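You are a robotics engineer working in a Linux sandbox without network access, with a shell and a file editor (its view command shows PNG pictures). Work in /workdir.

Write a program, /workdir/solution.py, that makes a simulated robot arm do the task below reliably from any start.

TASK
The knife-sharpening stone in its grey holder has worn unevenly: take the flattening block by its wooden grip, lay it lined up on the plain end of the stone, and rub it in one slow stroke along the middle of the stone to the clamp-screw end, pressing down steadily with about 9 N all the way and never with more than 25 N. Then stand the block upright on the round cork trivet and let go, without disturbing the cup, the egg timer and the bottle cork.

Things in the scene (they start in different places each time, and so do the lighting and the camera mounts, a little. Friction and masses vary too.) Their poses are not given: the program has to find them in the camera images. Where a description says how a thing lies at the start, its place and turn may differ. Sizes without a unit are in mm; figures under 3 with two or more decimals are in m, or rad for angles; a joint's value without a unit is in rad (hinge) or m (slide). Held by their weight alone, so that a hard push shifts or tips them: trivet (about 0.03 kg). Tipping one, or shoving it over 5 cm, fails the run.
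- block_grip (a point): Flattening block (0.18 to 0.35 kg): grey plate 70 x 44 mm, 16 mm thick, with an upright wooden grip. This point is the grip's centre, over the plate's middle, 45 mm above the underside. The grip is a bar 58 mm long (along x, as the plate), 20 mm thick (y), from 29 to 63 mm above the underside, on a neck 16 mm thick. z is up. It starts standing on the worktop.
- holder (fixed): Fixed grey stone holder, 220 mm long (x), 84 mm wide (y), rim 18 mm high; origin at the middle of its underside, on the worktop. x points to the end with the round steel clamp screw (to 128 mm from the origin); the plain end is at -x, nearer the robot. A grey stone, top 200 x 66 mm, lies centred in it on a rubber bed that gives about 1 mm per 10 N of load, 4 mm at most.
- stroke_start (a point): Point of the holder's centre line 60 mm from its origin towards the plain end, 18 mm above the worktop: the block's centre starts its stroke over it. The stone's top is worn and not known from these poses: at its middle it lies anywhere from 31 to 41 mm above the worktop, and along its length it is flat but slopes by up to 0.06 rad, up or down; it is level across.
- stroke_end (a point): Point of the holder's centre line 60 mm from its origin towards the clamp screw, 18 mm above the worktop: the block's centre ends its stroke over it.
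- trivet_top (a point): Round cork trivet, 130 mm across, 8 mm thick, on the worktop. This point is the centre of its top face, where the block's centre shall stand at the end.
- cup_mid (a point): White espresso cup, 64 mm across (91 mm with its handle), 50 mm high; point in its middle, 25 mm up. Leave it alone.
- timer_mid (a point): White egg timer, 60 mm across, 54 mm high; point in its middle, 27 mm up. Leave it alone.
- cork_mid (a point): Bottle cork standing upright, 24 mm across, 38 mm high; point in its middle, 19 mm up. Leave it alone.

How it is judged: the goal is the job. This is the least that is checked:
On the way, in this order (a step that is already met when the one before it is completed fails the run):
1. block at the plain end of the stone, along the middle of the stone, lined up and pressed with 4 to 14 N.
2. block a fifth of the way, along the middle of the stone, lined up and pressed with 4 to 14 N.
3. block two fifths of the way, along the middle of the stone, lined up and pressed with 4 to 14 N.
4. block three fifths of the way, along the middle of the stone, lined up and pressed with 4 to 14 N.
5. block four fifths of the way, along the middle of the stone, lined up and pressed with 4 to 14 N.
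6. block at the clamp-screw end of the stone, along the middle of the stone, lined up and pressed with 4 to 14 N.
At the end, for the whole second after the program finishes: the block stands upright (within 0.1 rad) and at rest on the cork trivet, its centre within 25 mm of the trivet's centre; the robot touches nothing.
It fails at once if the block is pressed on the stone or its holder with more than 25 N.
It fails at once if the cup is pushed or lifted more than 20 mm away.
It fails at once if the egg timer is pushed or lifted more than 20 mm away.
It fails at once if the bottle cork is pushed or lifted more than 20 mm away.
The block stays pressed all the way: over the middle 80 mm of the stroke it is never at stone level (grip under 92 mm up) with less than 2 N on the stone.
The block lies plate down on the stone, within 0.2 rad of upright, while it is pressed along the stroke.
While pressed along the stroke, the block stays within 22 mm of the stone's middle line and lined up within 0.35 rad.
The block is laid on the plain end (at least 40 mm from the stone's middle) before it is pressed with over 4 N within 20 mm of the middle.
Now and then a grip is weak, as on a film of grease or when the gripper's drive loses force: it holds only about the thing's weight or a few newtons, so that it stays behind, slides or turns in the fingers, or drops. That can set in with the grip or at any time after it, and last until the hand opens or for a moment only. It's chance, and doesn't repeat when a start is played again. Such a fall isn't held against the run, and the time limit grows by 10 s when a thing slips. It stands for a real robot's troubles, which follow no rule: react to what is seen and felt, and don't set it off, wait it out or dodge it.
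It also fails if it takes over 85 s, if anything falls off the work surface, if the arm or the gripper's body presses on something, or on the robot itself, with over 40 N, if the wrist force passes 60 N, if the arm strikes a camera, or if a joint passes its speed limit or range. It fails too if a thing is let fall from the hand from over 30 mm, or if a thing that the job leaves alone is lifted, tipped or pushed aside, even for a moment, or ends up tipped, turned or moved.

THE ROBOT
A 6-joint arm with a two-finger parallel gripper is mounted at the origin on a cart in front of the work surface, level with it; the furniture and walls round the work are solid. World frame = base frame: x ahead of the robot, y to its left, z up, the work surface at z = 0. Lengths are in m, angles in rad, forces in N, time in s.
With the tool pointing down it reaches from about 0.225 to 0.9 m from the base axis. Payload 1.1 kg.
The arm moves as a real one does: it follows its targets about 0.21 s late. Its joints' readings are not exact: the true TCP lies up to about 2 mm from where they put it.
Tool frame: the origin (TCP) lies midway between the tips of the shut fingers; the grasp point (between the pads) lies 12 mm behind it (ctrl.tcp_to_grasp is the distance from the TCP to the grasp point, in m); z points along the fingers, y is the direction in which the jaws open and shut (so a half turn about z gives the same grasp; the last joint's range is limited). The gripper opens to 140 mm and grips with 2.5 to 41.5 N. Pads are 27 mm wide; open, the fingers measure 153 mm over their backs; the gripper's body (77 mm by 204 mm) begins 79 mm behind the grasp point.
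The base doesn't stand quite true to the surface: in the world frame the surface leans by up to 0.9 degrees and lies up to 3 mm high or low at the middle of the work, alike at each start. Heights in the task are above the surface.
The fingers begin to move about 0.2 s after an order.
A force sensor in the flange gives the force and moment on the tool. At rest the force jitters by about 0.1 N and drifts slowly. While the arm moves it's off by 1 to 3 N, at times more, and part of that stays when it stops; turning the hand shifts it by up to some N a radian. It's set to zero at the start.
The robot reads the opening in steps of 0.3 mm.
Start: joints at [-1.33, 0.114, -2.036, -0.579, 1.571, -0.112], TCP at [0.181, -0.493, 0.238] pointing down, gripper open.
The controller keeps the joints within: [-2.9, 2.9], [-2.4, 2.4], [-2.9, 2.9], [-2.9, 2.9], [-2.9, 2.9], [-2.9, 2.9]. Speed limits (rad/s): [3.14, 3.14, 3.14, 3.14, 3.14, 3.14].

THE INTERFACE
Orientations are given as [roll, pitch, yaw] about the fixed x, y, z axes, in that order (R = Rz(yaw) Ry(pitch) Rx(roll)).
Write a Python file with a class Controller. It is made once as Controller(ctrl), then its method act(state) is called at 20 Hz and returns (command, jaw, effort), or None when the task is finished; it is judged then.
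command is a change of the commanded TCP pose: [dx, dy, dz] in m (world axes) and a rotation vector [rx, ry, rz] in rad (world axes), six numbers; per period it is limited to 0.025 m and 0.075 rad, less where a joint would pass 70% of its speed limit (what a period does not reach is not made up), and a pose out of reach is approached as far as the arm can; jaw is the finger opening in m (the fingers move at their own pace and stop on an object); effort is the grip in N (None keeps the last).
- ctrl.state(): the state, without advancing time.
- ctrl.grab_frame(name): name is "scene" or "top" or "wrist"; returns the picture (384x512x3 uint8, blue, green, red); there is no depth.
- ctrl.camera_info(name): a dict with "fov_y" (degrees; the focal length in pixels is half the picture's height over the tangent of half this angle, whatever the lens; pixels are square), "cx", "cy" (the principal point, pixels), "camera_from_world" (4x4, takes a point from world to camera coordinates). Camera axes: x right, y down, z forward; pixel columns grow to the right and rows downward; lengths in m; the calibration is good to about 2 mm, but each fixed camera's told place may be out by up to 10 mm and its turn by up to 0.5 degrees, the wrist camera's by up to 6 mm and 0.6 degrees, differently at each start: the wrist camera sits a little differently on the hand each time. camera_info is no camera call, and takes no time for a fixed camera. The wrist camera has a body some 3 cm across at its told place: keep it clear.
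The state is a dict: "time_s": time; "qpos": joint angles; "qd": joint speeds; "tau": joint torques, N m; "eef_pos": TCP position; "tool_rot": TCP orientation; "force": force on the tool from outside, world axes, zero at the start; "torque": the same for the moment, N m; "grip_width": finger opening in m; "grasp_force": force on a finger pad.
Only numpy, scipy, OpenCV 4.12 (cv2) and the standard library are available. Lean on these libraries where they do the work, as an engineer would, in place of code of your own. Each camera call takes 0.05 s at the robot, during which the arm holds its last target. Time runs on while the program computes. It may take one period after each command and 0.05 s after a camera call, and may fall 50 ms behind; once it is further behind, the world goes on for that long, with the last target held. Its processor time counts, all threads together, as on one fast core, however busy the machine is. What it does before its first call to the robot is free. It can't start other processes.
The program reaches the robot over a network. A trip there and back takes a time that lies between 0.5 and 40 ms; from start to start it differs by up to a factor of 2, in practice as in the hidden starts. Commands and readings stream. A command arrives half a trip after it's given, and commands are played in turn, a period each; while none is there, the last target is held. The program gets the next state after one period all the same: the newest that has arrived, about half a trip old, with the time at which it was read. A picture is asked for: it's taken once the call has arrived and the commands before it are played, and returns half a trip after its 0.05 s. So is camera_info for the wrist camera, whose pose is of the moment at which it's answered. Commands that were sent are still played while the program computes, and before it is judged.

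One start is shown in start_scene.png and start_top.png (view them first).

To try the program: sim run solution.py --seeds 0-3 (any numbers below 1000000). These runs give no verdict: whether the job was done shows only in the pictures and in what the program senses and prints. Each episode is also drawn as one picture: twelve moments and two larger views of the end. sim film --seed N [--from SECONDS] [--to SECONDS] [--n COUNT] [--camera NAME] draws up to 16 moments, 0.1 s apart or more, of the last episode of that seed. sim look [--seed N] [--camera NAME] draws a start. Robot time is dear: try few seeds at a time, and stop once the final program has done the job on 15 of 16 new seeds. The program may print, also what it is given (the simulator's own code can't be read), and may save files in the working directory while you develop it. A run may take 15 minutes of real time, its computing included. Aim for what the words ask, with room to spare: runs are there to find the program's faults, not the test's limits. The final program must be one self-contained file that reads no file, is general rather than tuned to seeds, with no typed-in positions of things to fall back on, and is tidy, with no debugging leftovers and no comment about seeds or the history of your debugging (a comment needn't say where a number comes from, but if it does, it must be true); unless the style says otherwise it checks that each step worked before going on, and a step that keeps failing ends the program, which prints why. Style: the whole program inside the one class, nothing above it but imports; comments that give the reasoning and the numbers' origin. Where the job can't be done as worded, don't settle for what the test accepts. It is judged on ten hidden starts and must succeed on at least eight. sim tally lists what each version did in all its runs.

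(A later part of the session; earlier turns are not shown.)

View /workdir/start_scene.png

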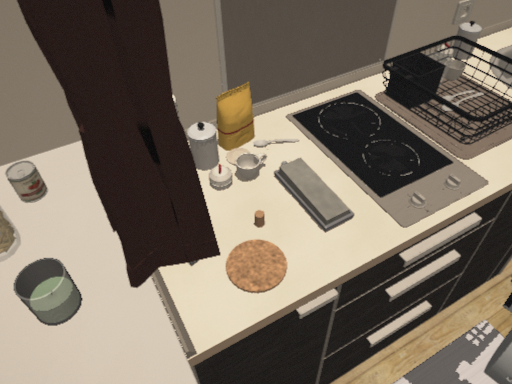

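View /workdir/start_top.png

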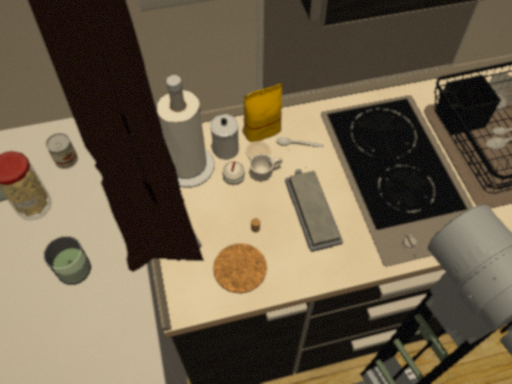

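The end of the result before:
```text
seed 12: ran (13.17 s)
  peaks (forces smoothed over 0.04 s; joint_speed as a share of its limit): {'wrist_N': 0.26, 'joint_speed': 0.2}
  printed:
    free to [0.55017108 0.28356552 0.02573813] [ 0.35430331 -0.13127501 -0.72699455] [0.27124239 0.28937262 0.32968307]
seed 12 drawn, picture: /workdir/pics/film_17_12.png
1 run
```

```bash
cd /workdir; cat > f1.py <<'E'
    fault=0
    def weak(s): return False
    _act=act
    def act(s,st):
        r=s._act(st)
        if r is None: return r
        if s.fault==0 and s.tag.startswith('stroke'):
            if s.apply(np.linalg.inv(s.frame('holder')),s.block()[:3,3])[0]>-.015: s.fault=1;print('FAULT',st['time_s'])
        if s.fault==1 and r[1]>.025: s.fault=2
        return (r[0],r[1],2.5) if s.fault==1 else r
E
cat > f2.py <<'E'
    fault=0;n=0
    _act=act
    def act(s,st):
        r=s._act(st)
        if r is None: return r
        if s.tag==WHERE and s.target[2,3]>.09 and np.linalg.norm(r[0][:2])>1e-4 and s.fault<8:
            s.n+=1
        if s.n>=N and s.fault<6:
            if s.fault==0: print('FAULT',st['time_s'],st['eef_pos'])
            s.fault+=1; return r[0],.024,r[2]
        return r
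E
(cat solution.py wrap.py f1.py) > dev1.py; (cat solution.py wrap.py f2.py; echo "WHERE='lay_on_stone/carry';N=14") > dev2.py; (cat solution.py wrap.py | sed 's/in ((0, 0), (0, 0.25), (1, 0.25), (0, 0.45), (1, 0.45))/in (((1,.25),) if self.state["time_s"]<15 else ((0,0),))/') > dev3.py; sim run dev1.py --seeds 20; sim run dev2.py --seeds 11;  sim run dev3.py --seeds 23
```

```text
seed 20: ran (70.68 s, 1.45 s of it while the program computed)
  peaks (forces smoothed over 0.04 s; joint_speed as a share of its limit): {'wrist_N': 9.71, 'joint_speed': 0.54}
  printed:
     7.6 block [ 0.523   0.1027 -0.0002 -0.0006  0.0004  2.868 ] 0.94
    scene mount[-0.0011  0.0018  0.001  -0.0026 -0.0014 -0.0023] table[-0.0003 -0.0121 -0.0082] trivet[0.4964 0.2362] holder[ 0.5724 -0.1152  0.0249] stone[ 0.0305 -0.017 ] block[ 0.5236  0.1027 -0.0001  0.0002  0.0002  2.8695] [0.68 0.98 0.93]
     10.8 block [0.5252 0.1025 0.     0.0002 0.0003 2.8793] 0.96
    24.0 s: the grip did not hold; grasping again.
     26.2 block [ 0.5218  0.0926  0.     -0.0004  0.0003  2.8742] 0.94
     27.2 block [0.5219 0.0926 0.     0.0002 0.0002 2.878 ] 0.96
    FAULT 43.7417
    50.0 s: the block slid in the stroke; renewing the grip.
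     68.5 block [ 0.4964  0.2364  0.008  -0.0005  0.0001  0.0253] 0.83
    Done: the block stands 0 mm from the trivet's centre.
    d/r5.pk stroke load min 6.6 mean 8.6 max 11.9 sd 1.19 slope [ 0.0305 -0.0629] q6 max 1.67
    held checks (t:q:shift): 14:0.7:ref0,0,-1.5 15:0.7:1,0,9 30:0.7:ref0.5,0,-2 31:0.7: 34:0.7: 39:0.7: 40:0.7: 41:0.7: 42:0.7: 43:0.7: 44:0.7:0,0,-1 45:0.7:-0.5,0,-1 46:0.7:-1,0,-2 47:0.7:-1.5,0,-2 48:0.7:-2,0,-3 49:0.6:-3,0,-3 50:0.6:-3.5,0,-4 54:0.6: 55:0.6: 56:0.6: 57:0.6: 59:0.6: 62:0.6:
seed 20 drawn, picture: /workdir/pics/film_18_20.png
1 run
seed 11: ran (31.1 s, 3.23 s of it while the program computed)
  peaks (forces smoothed over 0.04 s; joint_speed as a share of its limit): {'wrist_N': 3.37, 'joint_speed': 0.54}
  printed:
     7.6 block [ 0.4258  0.1588 -0.0001  0.0011 -0.0003 -0.0161] 0.99
    scene mount[-0.0007  0.0043  0.0056 -0.0019  0.0088 -0.0004] table[-0.0002 -0.0226 -0.0057] trivet[0.5645 0.0847] holder[ 0.5534 -0.0891 -0.2732] stone[0.0329 0.0099] block[ 0.4273  0.1582 -0.     -0.0002 -0.0002 -0.0178] [0.73 0.93 0.99]
     10.6 block [ 0.429   0.1583  0.     -0.0001 -0.0002 -0.0057] 1.00
    13.9 s: the grip is weak; closing again.
    FAULT 17.6583 [0.443  0.1108 0.0914]
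    18.3 s: the block fell out of the fingers; grasping again.
    Stopped: the block is nowhere to be seen standing upright.
    d/r6.pk stroke load min 0.0 mean 0.0 max 0.0 sd 0.00 slope [0.0329 0.0099] q6 max 1.67
    held checks (t:q:shift): 15:0.7:ref-0.5,-1,2 16:0.7:
seed 11 drawn, picture: /workdir/pics/film_19_11.png
1 run
seed 23: ran (64.52 s, 1.9 s of it while the program computed)
  peaks (forces smoothed over 0.04 s; joint_speed as a share of its limit): {'wrist_N': 9.24, 'joint_speed': 0.54}
  printed:
     7.6 block [ 0.5118  0.2091 -0.0001  0.0007  0.0001  0.0935] 0.97
    scene mount[-0.0007  0.0023 -0.0027 -0.0056  0.003  -0.0003] table[ 0.0004 -0.0196  0.001 ] trivet[0.6451 0.0846] holder[ 0.5002 -0.083  -0.2212] stone[ 0.0363 -0.048 ] block[ 0.5123  0.2075 -0.     -0.0001 -0.0001  0.0846] [0.72 0.89 0.95]
     12.1 block [ 0.514   0.2068  0.     -0.0011  0.0002  0.0843] 0.98
    24.0 s: the stroke needs a square grasp; grasping again.
     25.7 block [ 0.442  -0.0701  0.0392 -0.0039 -0.0475  2.9216] 0.64
     25.7 block [ 0.4473 -0.07    0.0428 -0.0172  0.0471  2.9341] 0.56
     25.7 block [ 0.442  -0.0701  0.0392 -0.004  -0.0475  2.9221] 0.64
     28.7 block [ 0.4425 -0.0694  0.0392  0.001  -0.0474  2.9219] 0.79
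     62.3 block [0.6455 0.0852 0.008  0.0002 0.     2.9187] 0.86
    Done: the block stands 1 mm from the trivet's centre.
    d/r7.pk stroke load min 7.9 mean 9.0 max 10.4 sd 0.45 slope [ 0.0363 -0.0476] q6 max 1.88
    held checks (t:q:shift): 15:1.0:ref1,-0.5,-1.5 16:1.0: 21:1.0: 31:0.7:ref-0.5,-0.5,-1 32:0.7:0.5,0,0 33:0.7: 39:0.7: 40:0.7: 41:0.7: 42:0.7:0.5,0,0 43:0.7:0.5,0,0 44:0.7:0.5,0,0 45:0.7:0.5,0,0 46:0.7:0.5,0,0 47:0.7:0.5,0,0 48:0.7:0.5,0,0 49:0.7:0.5,0,0 50:0.7:0.5,0,0 51:0.7:0.5,0,0 52:0.7:0.5,0,0 54:0.7:0.5,0,0 56:0.7:0.5,0,0
seed 23 drawn, picture: /workdir/pics/film_20_23.png
1 run
```

```bash
cd /workdir; python3 show.py d/r5.pk 5 13.5 24.5;python3 show.py d/r5.pk 8 43 57; python3 show.py d/r6.pk 2 12.8 19; sim film --seed 11 --from 17.6 --to 19.1 --n 16 --camera top
```

```text
13.73 grasp/close [525.  103.1  20.8] [-3.3 -2.2  0.5] L2.8 w41.6 g0.0
13.98 grasp/close [525.  103.1  20.8] [-3.5 -2.2  0.8] L3.2 w19.7 g41.5
14.32 lay_on_stone/carry [525.  103.2  20.8] [-3.7 -2.4  0.9] L3.2 w19.9 g6.1
14.57 lay_on_stone/carry [524.8 103.2  21.1] [-3.2 -2.  -0.4] L2.0 w19.9 g6.1
14.82 lay_on_stone/carry/check_hanging/rest [524.6 103.2  26.8] [-3.4 -2.1 -0.5] L1.8 w19.9 g6.1
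15.07 lay_on_stone/carry/check_hanging/rest [524.5 103.2  30.1] [-2.4 -2.  -0.4] L2.0 w19.9 g6.1
15.39 lay_on_stone/carry/check_hanging/set_down [524.6 103.1  30.6] [-2.6 -2.2 -0.8] L1.5 w19.9 g6.1
15.64 lay_on_stone/carry/check_hanging/set_down/rest [524.7 103.2  34. ] [-2.7 -2.6 -1.1] L1.2 w19.9 g6.1
15.89 lay_on_stone/carry/check_hanging/set_down/rest [524.8 103.4  36. ] [-2.4 -2.7 -0.2] L2.1 w19.9 g6.1
16.14 lay_on_stone/carry/check_hanging/set_down/rest [524.4 103.5  36. ] [-2.4 -2.3  0.2] L2.5 w19.9 g6.1
16.39 lay_on_stone/carry/check_hanging/set_down/press [524.1 103.6  35.8] [-2.4 -2.5  0.2] L0.2 w19.9 g6.1
16.64 lay_on_stone/carry/check_hanging/set_down/press [523.9 103.6  35.5] [-2.3 -1.8  0.6] L0.7 w19.9 g6.1
16.89 lay_on_stone/carry/check_hanging/set_down/press [523.9 103.6  34.4] [-2.6 -2.2  0.1] L0.2 w19.9 g6.1
17.14 lay_on_stone/carry/check_hanging/set_down/press [523.9 103.6  33.5] [-2.8 -2.3  0.6] L0.6 w19.9 g6.1
17.39 lay_on_stone/carry/check_hanging/set_down/press [523.9 103.6  32.7] [-3.  -2.3  0.8] L0.8 w19.9 g6.1
17.64 lay_on_stone/carry/check_hanging/set_down/press [523.9 103.6  32. ] [-3.  -2.2  0.7] L0.7 w19.9 g6.1
17.89 lay_on_stone/carry/check_hanging/set_down/press [523.9 103.6  31.3] [-2.7 -2.6  0.5] L0.5 w19.9 g6.1
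18.14 lay_on_stone/carry/check_hanging/set_down/press [523.9 103.6  30.6] [-2.9 -2.2  0.9] L1.0 w19.9 g6.1
18.39 lay_on_stone/carry/check_hanging/set_down/press [523.9 103.6  29.8] [-3.1 -2.6  0.4] L0.5 w19.9 g6.1
18.64 lay_on_stone/carry/check_hanging/set_down/press [523.9 103.5  29.1] [-3.2 -2.1  0.7] L0.8 w19.9 g6.1
18.89 lay_on_stone/carry/check_hanging/set_down/press [523.9 103.5  28.4] [-2.8 -2.1  0.9] L0.9 w19.9 g6.1
19.14 lay_on_stone/carry/check_hanging/set_down/press [523.9 103.5  27.7] [-2.3 -2.4  1.1] L1.1 w19.9 g6.1
19.39 lay_on_stone/carry/check_hanging/set_down/press [523.9 103.5  27. ] [-2.8 -2.4  0.8] L0.8 w19.9 g6.1
19.64 lay_on_stone/carry/check_hanging/set_down/press [523.9 103.5  26.3] [-2.9 -2.6  0.9] L0.9 w19.9 g6.1
19.89 lay_on_stone/carry/check_hanging/set_down/press [523.9 103.5  25.6] [-3.  -2.6  0.9] L0.9 w19.9 g6.1
20.14 lay_on_stone/carry/check_hanging/set_down/press [523.9 103.5  24.9] [-3.4 -2.6  0.6] L0.6 w19.9 g6.1
20.39 lay_on_stone/carry/check_hanging/set_down/press [523.9 103.5  24.2] [-3.1 -2.8  0.6] L0.7 w19.9 g6.1
20.64 lay_on_stone/carry/check_hanging/set_down/press [523.9 103.5  23.5] [-3.4 -3.2  1.1] L1.1 w19.9 g6.1
20.89 lay_on_stone/carry/check_hanging/set_down/press [524.  103.5  22.8] [-3.7 -3.2  1. ] L1.0 w19.9 g6.1
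21.14 lay_on_stone/carry/check_hanging/set_down/press [523.9 103.5  22.1] [-2.8 -2.5  1.1] L1.1 w19.9 g6.1
21.39 lay_on_stone/carry/check_hanging/set_down/press [523.9 103.5  21.4] [-3.2 -2.6  0.7] L0.8 w19.9 g6.1
21.64 lay_on_stone/carry/check_hanging/set_down/press [523.9 103.5  20.7] [-3.5 -2.7  0.4] L0.4 w19.9 g6.1
21.89 lay_on_stone/carry/check_hanging/set_down/press [523.9 103.5  20. ] [-3.4 -3.1  1. ] L1.0 w19.9 g6.1
22.14 lay_on_stone/carry/check_hanging/set_down/press [523.9 103.6  19.3] [-3.1 -2.8  1.1] L1.1 w19.9 g6.1
22.39 lay_on_stone/carry/check_hanging/set_down/press [523.9 103.6  18.6] [-3.4 -2.7  0.9] L0.9 w19.9 g6.1
22.64 lay_on_stone/carry/check_hanging/set_down/press [524.  103.5  17.9] [-3.1 -2.4  0.7] L0.7 w19.9 g6.1
22.89 lay_on_stone/carry/check_hanging/set_down/press [524.  103.5  17.2] [-2.7 -3.1  0.6] L0.6 w19.9 g6.1
23.14 lay_on_stone/carry/check_hanging/set_down/press [524.  103.5  16.5] [-2.5 -2.5  0.5] L0.6 w19.9 g6.1
23.39 lay_on_stone/carry/check_hanging/set_down/press [523.9 103.5  15.8] [-2.9 -2.6  0.7] L0.7 w19.9 g6.1
23.64 lay_on_stone/carry/check_hanging/set_down/press [523.9 103.5  15.1] [-3.  -2.5  0.9] L0.9 w19.9 g6.1
23.89 lay_on_stone/carry/check_hanging/set_down/press [524.3 103.4  14.9] [-3.9 -3.4  4.6] L4.6 w19.9 g6.4
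24.14 let_go/rest [524.5 103.4  14.9] [-4.1 -3.6  5.7] L5.7 w19.9 g6.1
24.39 let_go/rest [524.6 103.7  14.9] [-2.4 -1.   5.8] L5.8 w46.0 g2.8
43.14 stroke [ 549.4 -116.6   54.8] [-5.5 -3.7  6.8] L9.2 w19.7 g41.5
43.54 stroke [ 552.9 -116.5   54.7] [-5.7 -3.5  6.3] L8.7 w19.7 g41.5
44.02 stroke [ 557.  -116.    54.2] [-4.8 -4.5  4.7] L7.1 w19.9 g2.5
44.42 stroke [ 560.3 -114.9   54. ] [-5.4 -3.9  4.5] L6.9 w19.9 g2.5
44.83 stroke [ 563.8 -114.6   53.7] [-5.3 -3.8  4.9] L7.3 w19.9 g2.5
45.31 stroke [ 567.5 -114.7   53.4] [-5.4 -3.4  5.2] L7.6 w19.9 g2.5
45.71 stroke [ 571.2 -114.7   53.2] [-5.4 -3.5  4.6] L7.0 w19.9 g2.5
46.18 stroke [ 575.  -114.5   52.8] [-5.4 -3.8  4.7] L7.1 w19.9 g2.5
46.58 stroke [ 578.3 -114.4   52.4] [-5.3 -3.6  5.3] L7.7 w19.9 g2.5
47.07 stroke [ 582.8 -114.3   52.1] [-5.3 -3.3  5.6] L7.9 w19.9 g2.5
47.47 stroke [ 585.7 -114.3   51.7] [-5.4 -3.6  5. ] L7.4 w19.9 g2.5
47.87 stroke [ 589.4 -114.2   51.4] [-5.2 -3.2  4.9] L7.2 w19.9 g2.5
48.35 stroke [ 593.  -114.1   51. ] [-4.9 -3.9  4.9] L7.2 w19.9 g2.5
48.75 stroke [ 596.3 -114.    50.5] [-5.3 -4.   4.9] L7.2 w19.9 g2.5
49.23 stroke [ 600.3 -113.9   50.1] [-5.4 -3.2  5.2] L7.5 w19.9 g2.5
49.62 stroke [ 603.5 -113.8   49.6] [-4.5 -3.2  5. ] L7.3 w19.9 g2.5
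50.02 stroke/regrip [ 607.2 -113.8   49.2] [-5.2 -3.2  4.4] L6.7 w19.9 g2.5
50.50 stroke/regrip/press [ 609.2 -113.7   48.8] [-4.9 -3.3  4.7] L7.1 w19.9 g2.5
50.90 stroke/regrip/press [ 609.3 -113.7   48.2] [-4.1 -3.6  5.3] L7.6 w19.9 g2.5
51.30 stroke/regrip/press [ 609.5 -113.8   47.8] [-4.4 -3.6  5.3] L7.7 w19.9 g2.5
51.70 stroke/regrip/press [ 609.6 -113.8   47.5] [-4.4 -3.   6.6] L8.9 w19.9 g2.9
52.10 stroke/regrip [ 609.6 -113.8   47.4] [-5.4 -2.7  8. ] L10.3 w19.9 g3.6
52.50 stroke/regrip/press [ 609.8 -114.2   47.4] [-3.3 -5.   5.9] L8.3 w31.3 g2.7
52.90 stroke/regrip/close [ 609.8 -114.2   47.4] [-3.  -5.2  6. ] L8.4 w31.9 g2.7
53.30 stroke/regrip/close [ 610.  -113.3   47.4] [-1.6 -4.6  4.9] L7.4 w20.5 g3.3
53.78 stroke [ 610.  -113.4   47.4] [-3.  -4.   5.9] L8.3 w19.7 g41.7
54.18 stroke [ 610.1 -113.5   47.4] [-6.3 -3.4  9.7] L11.9 w19.7 g42.3
54.58 stroke [ 611.2 -113.8   47.4] [-5.8 -3.1  8.5] L10.8 w19.7 g42.5
55.07 stroke [ 613.4 -113.8   47.3] [-5.4 -3.3  8. ] L10.3 w19.7 g42.7
55.47 stroke [ 616.5 -113.8   47.3] [-5.7 -3.7  7.8] L10.0 w19.7 g42.7
55.94 stroke [ 620.3 -113.7   47.1] [-5.3 -3.3  7.3] L9.6 w19.7 g42.7
56.34 stroke [ 623.7 -113.6   47. ] [-5.4 -3.4  7.3] L9.6 w19.7 g42.7
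56.83 stroke [ 627.9 -113.5   46.9] [-5.4 -3.7  7.4] L9.7 w19.7 g42.7
12.84 grasp/rest [428.8 159.3  19.1] [1.5 0.7 0.4] L0.3 w60.1 g0.0
12.94 grasp/rest [428.9 159.3  19. ] [1.3 0.8 0.3] L0.3 w60.1 g0.0
13.04 grasp/rest [428.9 159.3  18.9] [1.6 0.7 0.5] L0.5 w60.1 g0.0
13.14 grasp/close [428.8 159.3  18.7] [1.4 1.  0.6] L2.7 w60.1 g0.0
13.24 grasp/close [428.8 159.3  18.7] [1.3 1.1 0.8] L3.0 w60.1 g0.0
13.34 grasp/close [428.8 159.3  18.6] [1.4 0.9 0.2] L2.4 w60.1 g0.0
13.44 grasp/close [428.8 159.3  18.6] [1.4 0.7 0.3] L2.4 w52.6 g0.0
13.54 grasp/close [428.7 159.3  18.5] [1.6 1.2 0.5] L2.6 w33.2 g0.0
13.64 grasp/close [428.6 159.3  18.5] [1.4 0.9 0.2] L2.3 w23.8 g0.0
13.74 grasp/close [428.6 159.3  18.5] [ 1.2 -0.4  1.5] L3.6 w19.7 g41.5
13.84 grasp/close [428.6 159.3  18.5] [0.9 0.4 0.8] L2.9 w19.7 g41.5
13.94 grasp/rest [428.6 159.4  18.5] [1.4 0.9 0.9] L3.0 w19.9 g16.1
14.04 grasp/rest [428.6 159.4  18.5] [1.5 1.  0.6] L2.8 w19.9 g11.3
14.14 grasp/rest [428.6 159.4  18.5] [1.4 1.  0.7] L2.9 w19.9 g11.2
14.24 grasp/rest [428.6 159.4  18.5] [1.6 1.  0.4] L2.6 w27.4 g0.0
14.34 grasp/rest [428.6 159.4  18.5] [1.4 1.2 0.4] L2.6 w34.9 g0.0
14.44 grasp/rest [428.6 159.4  18.5] [1.5 0.8 0.1] L2.3 w35.7 g0.0
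14.54 grasp/close [428.6 159.4  18.5] [1.5 0.9 0.1] L2.3 w36.0 g0.0
14.64 grasp/close [428.6 159.4  18.5] [1.6 0.9 0.5] L2.7 w36.0 g0.0
14.74 grasp/close [428.6 159.4  18.5] [1.4 0.9 0.3] L2.4 w36.0 g0.0
14.84 grasp/close [428.6 159.4  18.5] [1.6 1.2 0.6] L2.8 w32.4 g0.0
14.94 grasp/close [428.6 159.4  18.5] [1.4 0.9 0.6] L2.8 w27.7 g0.0
15.04 grasp/close [428.6 159.4  18.5] [1.4 0.5 0.4] L2.5 w23.3 g0.0
15.14 grasp/close [428.6 159.4  18.5] [1.4 0.2 1.4] L3.6 w19.7 g41.5
15.24 grasp/close [428.6 159.4  18.5] [1.5 0.5 1.2] L3.4 w19.7 g41.5
15.34 lay_on_stone/carry [428.6 159.4  18.5] [1.9 0.4 1.1] L3.2 w19.7 g41.5
15.53 lay_on_stone/carry [428.6 159.4  18.5] [1.4 0.8 1. ] L3.2 w19.7 g41.5
15.62 lay_on_stone/carry [428.6 159.4  18.5] [1.5 0.6 1.2] L3.4 w19.7 g41.5
15.72 lay_on_stone/carry [428.1 159.3  18.6] [ 2.3  0.5 -1.9] L0.3 w19.7 g41.5
15.82 lay_on_stone/carry [427.6 159.2  20.1] [ 1.5  0.5 -2.4] L-0.2 w19.7 g41.5
15.93 lay_on_stone/carry [427.8 159.2  22.8] [ 1.8  0.4 -2.7] L-0.6 w19.7 g41.5
16.02 lay_on_stone/carry/check_hanging/rest [427.9 159.2  25.4] [ 2.1  0.8 -2.6] L-0.5 w19.7 g41.5
16.12 lay_on_stone/carry/check_hanging/rest [427.9 159.1  27.1] [ 2.   0.6 -3.1] L-1.0 w19.7 g41.5
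16.23 lay_on_stone/carry/check_hanging/rest [428.1 159.2  27.9] [ 1.9  0.5 -3.2] L-1.1 w19.7 g41.5
16.41 lay_on_stone/carry [428.4 159.3  28.2] [ 1.9  0.8 -2.6] L-0.5 w19.7 g41.5
16.51 lay_on_stone/carry [428.4 159.3  28.4] [ 1.5  0.3 -2.9] L-0.7 w19.7 g41.5
16.61 lay_on_stone/carry [428.1 159.2  30.1] [ 1.7  0.5 -3.2] L-1.0 w19.7 g41.5
16.71 lay_on_stone/carry [428.  159.1  36.3] [ 0.6  1.1 -2.7] L-0.5 w19.7 g41.5
16.81 lay_on_stone/carry [428.4 159.2  47.1] [ 0.7  0.8 -3.7] L-1.5 w19.7 g41.5
16.91 lay_on_stone/carry [428.8 159.3  60.2] [ 2.1  1.1 -2.5] L-0.3 w19.7 g41.5
17.01 lay_on_stone/carry [429.2 159.5  73.3] [ 2.   0.1 -2.7] L-0.6 w19.7 g41.5
17.11 lay_on_stone/carry [429.5 159.5  83.8] [ 1.3  0.8 -2.6] L-0.4 w19.7 g41.5
17.21 lay_on_stone/carry [429.5 159.4  89.3] [ 1.6  0.8 -2.5] L-0.3 w19.7 g41.5
17.31 lay_on_stone/carry [429.8 156.1  90.6] [ 1.   1.4 -2.7] L-0.5 w19.7 g41.5
17.41 lay_on_stone/carry [432.4 148.5  91.2] [ 1.3  1.8 -1.6] L0.6 w19.7 g41.5
17.51 lay_on_stone/carry [436.  136.1  91.4] [ 1.9  1.2 -2.3] L-0.1 w19.7 g41.5
17.61 lay_on_stone/carry [440.3 120.   91.2] [ 2.   0.9 -1.9] L0.3 w19.7 g41.5
17.71 lay_on_stone/carry [445.6 101.   91.6] [ 2.   0.4 -2.4] L-0.3 w19.7 g41.5
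17.81 lay_on_stone/carry [451.1  79.7  91.4] [ 2.7  0.5 -1.4] L0.7 w19.7 g41.5
17.91 lay_on_stone/carry [457.8  57.   91.5] [0.3 1.  1.4] L3.6 w20.5 g0.0
18.01 lay_on_stone/carry [465.6  33.7  92.4] [ 1.1 -0.5  0. ] L2.1 w23.5 g0.0
18.11 lay_on_stone/carry [472.6  10.7  92.7] [-1.  -0.1  0.5] L2.6 w23.8 g0.0
18.21 lay_on_stone/carry [478.6 -10.9  92.7] [ 0.8  0.3 -0.7] L1.4 w23.3 g0.0
18.31 let_go/rest [484.1 -30.4  92.7] [ 0.5  0.4 -0.5] L1.7 w7.5 g0.0
18.41 let_go/rest [488.6 -46.8  92.6] [ 1.5 -0.3  0.1] L2.3 w0.8 g0.0
18.51 let_go/rest [491.3 -57.4  92.4] [ 0.8 -0.1 -0.2] L2.0 w0.6 g0.0
18.61 let_go/rest [492.3 -61.7  92. ] [0.8 0.3 0.3] L2.5 w7.8 g0.0
18.71 let_go/rest [492.6 -63.   91.9] [ 1.3  0.9 -0.1] L2.1 w27.7 g0.0
18.81 let_go [492.8 -63.5  91.9] [1.  1.  0.3] L2.5 w46.0 g0.0
18.91 let_go [492.9 -63.7  91.8] [1.5 1.2 0.3] L2.5 w49.6 g0.0
picture: /workdir/pics/part_0_11.png
```

View /workdir/pics/part_0_11.png

View /workdir/m.png

View /workdir/pics/film_19_11.png

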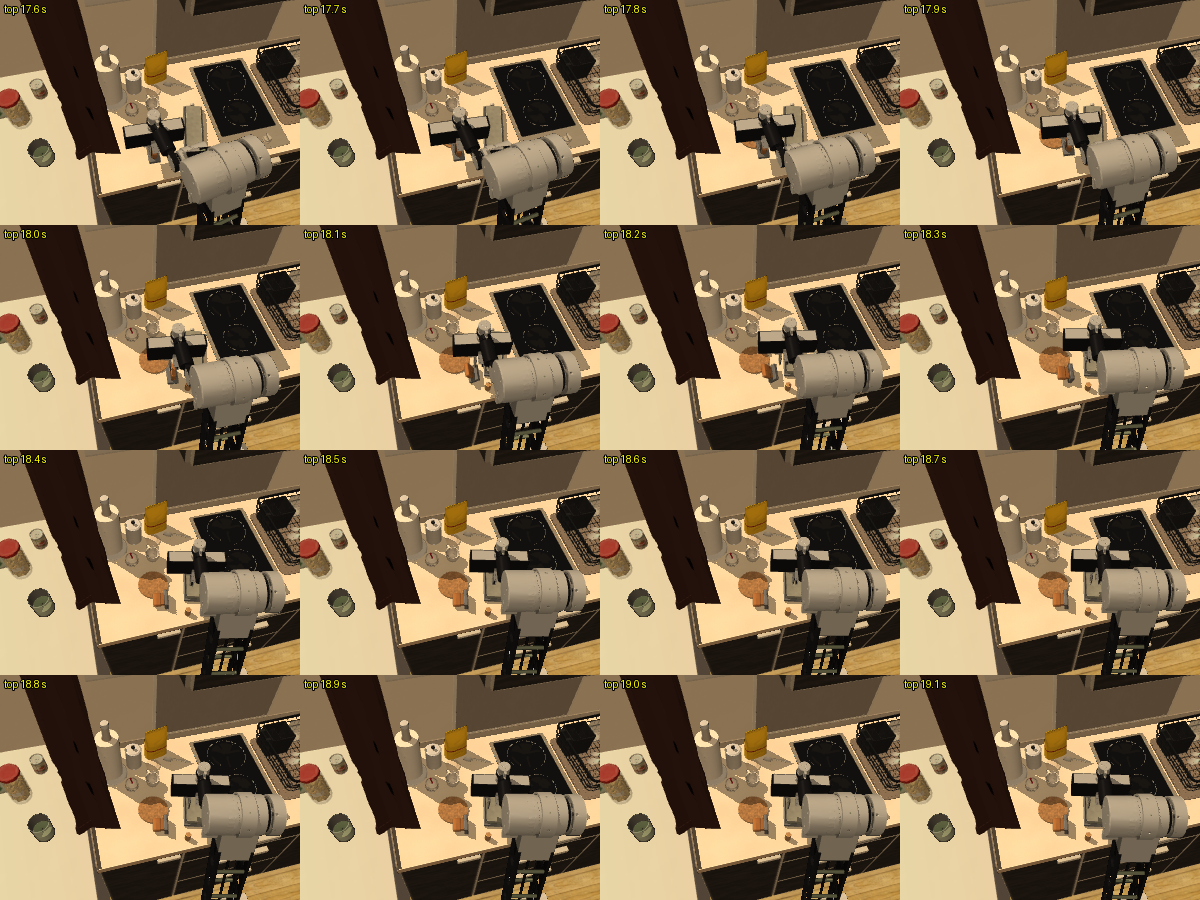

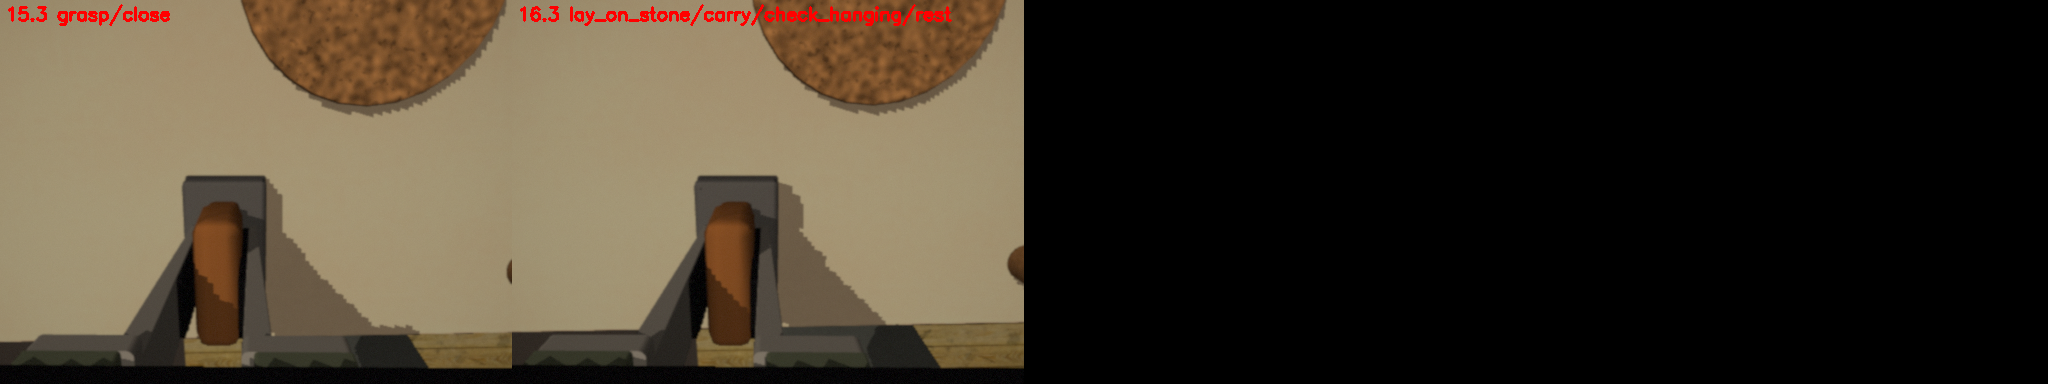

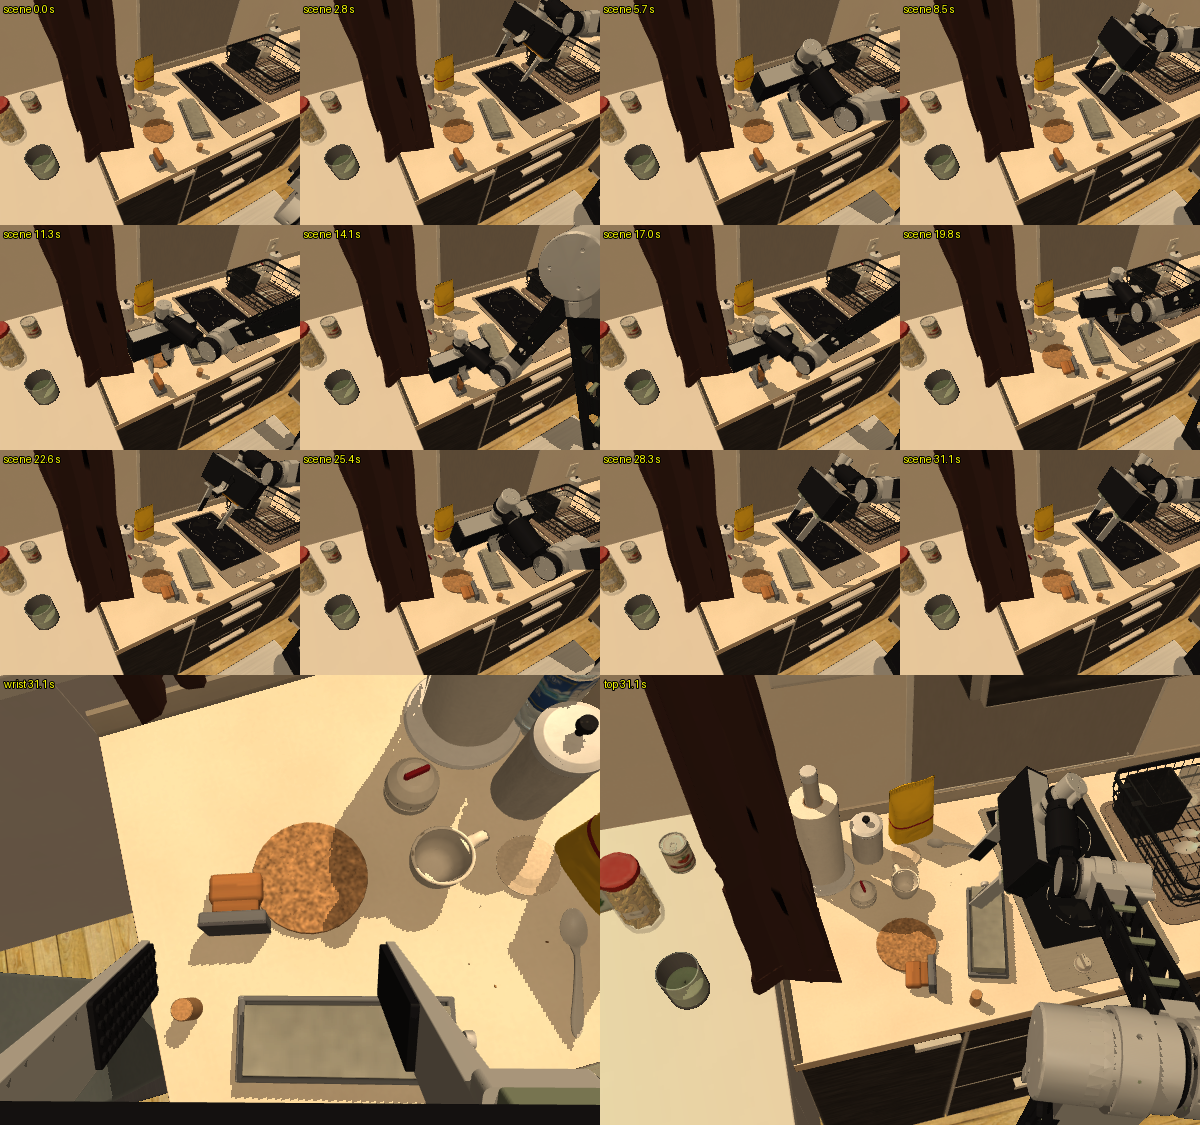

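```bash
cd /workdir; python3 - <<'E'
s=open('solution.py').read()
def rep(a,b):
    global s
    assert s.count(a)==1,(a,s.count(a)); s=s.replace(a,b)
rep('''        if self.slipped() or self.weak():
            yield from self.set_down(below, 4.0)
''','''        if self.slipped():
            # A grip that slides can't feel the surface, so the block is let go just above it.
            yield from self.move_block(self.raised(below, 0.004), 0.08, guard=True)
            yield from self.rest(0.2)
''')
rep('''        """Whether the block has slid between the pads; if so, its new place is taken over."""''','''        """Whether the grip is weak or the block has slid; if so, its new place is taken over."""''')
rep("if np.linalg.norm(shift) < self.SLIP:","if np.linalg.norm(shift) < self.SLIP and not self.weak():")
a=s.index("    def stroke(");b=s.index("    def stand_on_trivet")
s=s[:a]+'''    def stroke(self):
        """Slide the block to the far end at the set force, looking at it every second."""
        self.begun = True
        from_world = np.linalg.inv(self.frame("holder"))
        pictured_slope = self.est["stone"][1]
        speed, regripped, path = 0.0, False, []
        began = looked = self.state["time_s"]
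        while (place := self.apply(from_world, self.block()[:3, 3]))[0] < self.HALF_STROKE:
            now, error = self.state["time_s"], abs(self.load() - self.PRESS)
            if now - began > 30:
                raise self.Setback("the stroke made no headway")
            if self.weak() or now - looked > (1.0 if error < 3 else 0.3):
                if self.slipped():
                    self.est["stone"][1] = pictured_slope  # the hand's path was not the block's
                    if regripped or abs(self.held[0, 3]) > 0.012:
                        raise self.Setback("the block stayed behind on the stone")
                    yield from self.regrip()
                    speed, regripped = 0.0, True
                looked = self.state["time_s"]
            # Drag bends the arm downwards, so speed is gained gently, and given up whenever the
            # force strays, to let the force loop catch up.
            speed = min(speed + 0.006 * self.DT, self.STROKE_SPEED * np.clip((4 - error) / 2, 0, 1))
            target = self.target
            if not regripped:  # in open fingers the block has settled flat by itself
                path.append(self.apply(from_world, (self.tool() @ self.held)[:3, 3]))
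                path[-1][2] += self.load() * 1e-4  # the bed gives 1 mm per 10 N
                target = self.follow_slope(np.array(path))
            heading = self.frame("stone")[:3, :3] @ (1, np.clip(-place[1] / 0.02, -0.3, 0.3), 0)
            yield from self.press_step(self.PRESS, heading * speed, target)
        yield from self.press(self.PRESS)
        self.rubbed = True

    def follow_slope(self, path):
        """The target, turned a little about the block's underside towards lying flat.

        The pictures give the stone's slope to about 0.02 rad; the block's path soon does better.
        """
        if np.ptp(path[:, 0]) > 0.02:
            slope = np.clip(np.polyfit(path[:, 0], path[:, 2], 1)[0], -0.07, 0.07)
            self.est["stone"][1] += np.clip(slope - self.est["stone"][1], -5e-4, 5e-4)
        block = self.block()
        turn = np.cross(block[:3, 2], self.frame("stone")[:3, 2])
        block[:3, :3] = Rotation.from_rotvec(0.05 * turn).as_matrix() @ block[:3, :3]
        return block @ np.linalg.inv(self.held)

    def regrip(self):
        """Open and shut the hand after a slip, while the fingertips keep the plate pressed."""
        print(f"{self.state['time_s']:.1f} s: the grip gave way in the stroke; renewing it.")
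        plate = self.target[2, 3] - (np.linalg.inv(self.held)[2, 3] - 0.016)
        for _ in range(round(6 / self.DT)):
            if self.load() > self.PRESS - 2:
                self.effort = 2.5  # a grip that holds again must be eased for the pads to slide
            gap = self.target[2, 3] - plate
            if gap < 0.002 and self.load() > self.PRESS:
                break
            yield from self.press_step(self.PRESS + (4 if gap > 0.002 else 2))
        width = self.width
        self.jaw, self.effort = width + 0.014, self.GRIP  # the tips stay on the 44 mm plate
        for _ in range(8):
            yield from self.press_step(self.PRESS)
        yield from self.close(width, lambda: self.press_step(self.PRESS))
        self.slipped()  # takes note of how far the fingers went down

'''+s[b:]
a=s.index("    def flattened(");b=s.index("    def look(")
s=s[:a]+s[b:]
rep('''        across = self.apply(np.linalg.inv(stone), block[:3, 3])[1]
''','''        along, across, _ = self.apply(np.linalg.inv(stone), block[:3, 3])
''')
rep("lined_up and abs(across) < 0.012:","lined_up and abs(along) < 0.08 and abs(across) < 0.012:")
rep('''        self.held, self.width = None, 0.0
        yield from self.rest(0.5)
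''','''        if self.held is not None:
            self.est["block"] = self.block_values(self.block())
        self.held, self.width = None, 0.0
        # Ease the pressure, or fingertips that rest on the plate would drag it as they open.
        yield from self.step(self.raised(self.target, 0.001))
        yield from self.rest(0.45)
''')
rep('''        if self.find_block([(yield from self.look())]) < self.GOOD_MATCH:''','''        if self.find_block([(yield from self.look())], self.est["block"][:2]) < self.GOOD_MATCH:''')
rep('''    def find_block(self, views):
        """Search for the block's outline; returns how well the best pose fits."""
        best = (-np.inf, None)
        for place, span in self.block_places(views):
''','''    def find_block(self, views, left_at=None):
        """Search for the block's outline; returns how well the best pose fits."""
        best = (-np.inf, None)
        first = [] if left_at is None else [(left_at, 0.012)]
        for place, span in itertools.chain(first, self.block_places(views)):
''')
rep("quality, upright = self.match(views, self.BLOCK)[0], self.est","quality, upright = self.block_match(views), self.est")
rep("leaning = self.match(views, self.BLOCK)[0]","leaning = self.block_match(views)")
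rep('''    def fit_block(self''','''    def block_match(self, views):
        """On the stone the grey plate may hardly show; then a clear bar will do."""
        return max(self.match(views, self.BLOCK)[0], self.match(views, ["bar"])[0] - 0.12)

    def fit_block(self''')
rep("self.jaw = width + 0.040","self.jaw = width + 0.032")
rep('''        for _ in range(8):
            yield from hold()''','''        for _ in range(10):
            yield from hold()''')
rep('''        limit = max(self.HAND_X_MAX, self.extent(start), self.extent(goal))
''','''        extents = np.array([self.extent(start), self.extent(goal)])
''')
rep('''            T[0, 3] -= max(self.extent(T) - limit, 0)  # a turning hand's corners swing out
''','''            # A turning hand's corners swing out: keep them from the back, except near the ends.
            limit = max(self.HAND_X_MAX, *(extents - 0.2 * np.array([u, 1 - u])))
            T[0, 3] -= max(self.extent(T) - limit, 0)
''')
open('solution.py','w').write(s)
open('wrap.py','a').write('''    def set_down(s,goal,force):
        yield from super().set_down(goal,force)
        print(' %.1f down, off by mm'%s.state['time_s'],np.round(((s.tool()@s.held)-goal)[:3,3]*1e3,1),'load %.1f'%s.load())
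''')
E
cat > f3.py <<'E'
    fault=0
    _act=act
    def act(s,st):
        r=s._act(st)
        if r is None: return r
        if s.fault==0 and s.tag.startswith('stroke'):
            if s.apply(np.linalg.inv(s.frame('holder')),s.block()[:3,3])[0]>-.015: s.fault=1;print('FAULT',st['time_s'])
        if s.fault==1 and r[1]>LIM: s.fault=2
        return (r[0],max(r[1],.0215),r[2]) if s.fault==1 else r
    def close(s,w,h):
        yield from super().close(w,h)
E
(cat solution.py wrap.py f3.py; echo LIM=.025) > dev1.py; (cat solution.py wrap.py f3.py; echo LIM=.04) > dev2.py;  sim run dev1.py --seeds 25; sim run dev2.py --seeds 14
```

```text
seed 25: ran (62.56 s, 0.8 s of it while the program computed)
  peaks (forces smoothed over 0.04 s; joint_speed as a share of its limit): {'wrist_N': 8.68, 'joint_speed': 0.54}
  printed:
     7.6 block [ 0.4928  0.0576 -0.0003  0.0008 -0.0002  0.7133] 0.95
    scene mount[-0.005   0.0026  0.0016  0.0015 -0.0034 -0.0018] table[-0.0001 -0.0161 -0.0025] trivet[0.6312 0.1076] holder[ 0.5711 -0.0696 -0.0639] stone[0.0345 0.002 ] block[ 0.4935  0.058  -0.0001  0.001   0.0001  0.7071] [0.85 0.94 0.96]
     9.8 block [ 0.4937  0.0589 -0.      0.0002 -0.0004  0.7075] 0.97
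     20.1 down, off by mm [ 0.5  0.5 -0.7] load 9.1
    FAULT 26.2667
    26.5 s: the grip gave way in the stroke; renewing it.
     47.0 down, off by mm [0.4 0.8 0.8] load 6.0
     49.2 block [ 0.6315  0.1229  0.008  -0.0002 -0.0001 -0.0405] 0.85
     50.1 block [ 0.6318  0.123   0.008  -0.0003 -0.     -0.0565] 0.88
     59.0 down, off by mm [ 0.4  0.2 -0.2] load 5.7
     61.1 block [ 0.6317  0.1077  0.008  -0.0004  0.     -0.0542] 0.87
    Done: the block stands 0 mm from the trivet's centre.
    d/r8.pk stroke load min 2.1 mean 8.5 max 11.2 sd 1.81 slope [0.0345 0.002 ] q6 max 1.67
    held checks (t:q:shift): 13:0.7:ref-1,0.5,-0.5 14:0.7: 16:0.7: 21:0.7: 22:0.7: 23:0.7: 24:0.7:0.5,0,-1 25:0.7: 26:0.7: 26:0.7:0.5,0,-1 30:0.6:-2,0,-6 31:0.7:0.5,0,0 32:0.6:0.5,0,0 33:0.6:0.5,0,0 34:0.6:0.5,0,0 35:0.7:0.5,0,0 36:0.6:0.5,0,0 38:0.7:0,0,1 39:0.6:0.5,0,0 40:0.6:0.5,0,0 41:0.6:0.5,0,0 43:0.6:0,0,1 53:0.7:ref0,0.5,-1 54:0.7: 55:0.7:
seed 25 drawn, picture: /workdir/pics/film_21_25.png
1 run
seed 14: ran (60.82 s, 0.78 s of it while the program computed)
  peaks (forces smoothed over 0.04 s; joint_speed as a share of its limit): {'wrist_N': 8.51, 'joint_speed': 0.54}
  printed:
     7.6 block [0.5625 0.2585 0.0001 0.0002 0.     0.1697] 0.90
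    scene mount[ 0.0001  0.004   0.0022  0.0026 -0.0022 -0.0018] table[ 0.     -0.0113 -0.0003] trivet[0.5992 0.0862] holder[ 0.5515 -0.0701  0.2294] stone[ 0.0341 -0.0088] block[ 0.5618  0.256  -0.     -0.0002 -0.0001  0.1659] [0.69 0.96 0.87]
     10.4 block [ 0.5643  0.2537  0.     -0.0001 -0.0001  0.1605] 0.74
    13.9 s: the grip is weak; closing again.
     23.5 down, off by mm [ 0.7  0.5 -0.8] load 7.8
    FAULT 29.6417
    29.9 s: the grip gave way in the stroke; renewing it.
    33.6 s: the block stayed behind on the stone; grasping again.
     35.5 block [ 0.5391 -0.0804  0.0343 -0.0004  0.0087  0.2125] 0.82
     36.5 block [ 0.5389 -0.0803  0.0343 -0.0002  0.0088  0.2124] 0.79
     57.3 down, off by mm [ 0.6 -0.  -0.5] load 5.5
     59.4 block [ 0.5996  0.0862  0.008  -0.0002 -0.      0.2105] 0.83
    Done: the block stands 0 mm from the trivet's centre.
    d/r9.pk stroke load min 1.1 mean 8.2 max 10.6 sd 2.03 slope [ 0.0341 -0.0193] q6 max 1.67
    held checks (t:q:shift): 15:0.6:ref-1,0,-0.5 16:0.6: 19:0.7: 25:0.7: 26:0.7: 27:0.7: 28:0.7: 29:0.7: 30:0.7: 30:0.7: 33:0.6:-5,0,-2 34:0.7:3.5,0,1 39:0.7:ref0,0,-1 41:0.7: 42:0.7: 44:0.7: 45:0.7: 46:0.7: 47:0.7: 48:0.7:-0.5,0,0 49:0.7:-0.5,0,0 50:0.7:0,0,-1 51:0.7:-0.5,0,0 53:0.7:
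seed 14 drawn, picture: /workdir/pics/film_22_14.png
1 run
```

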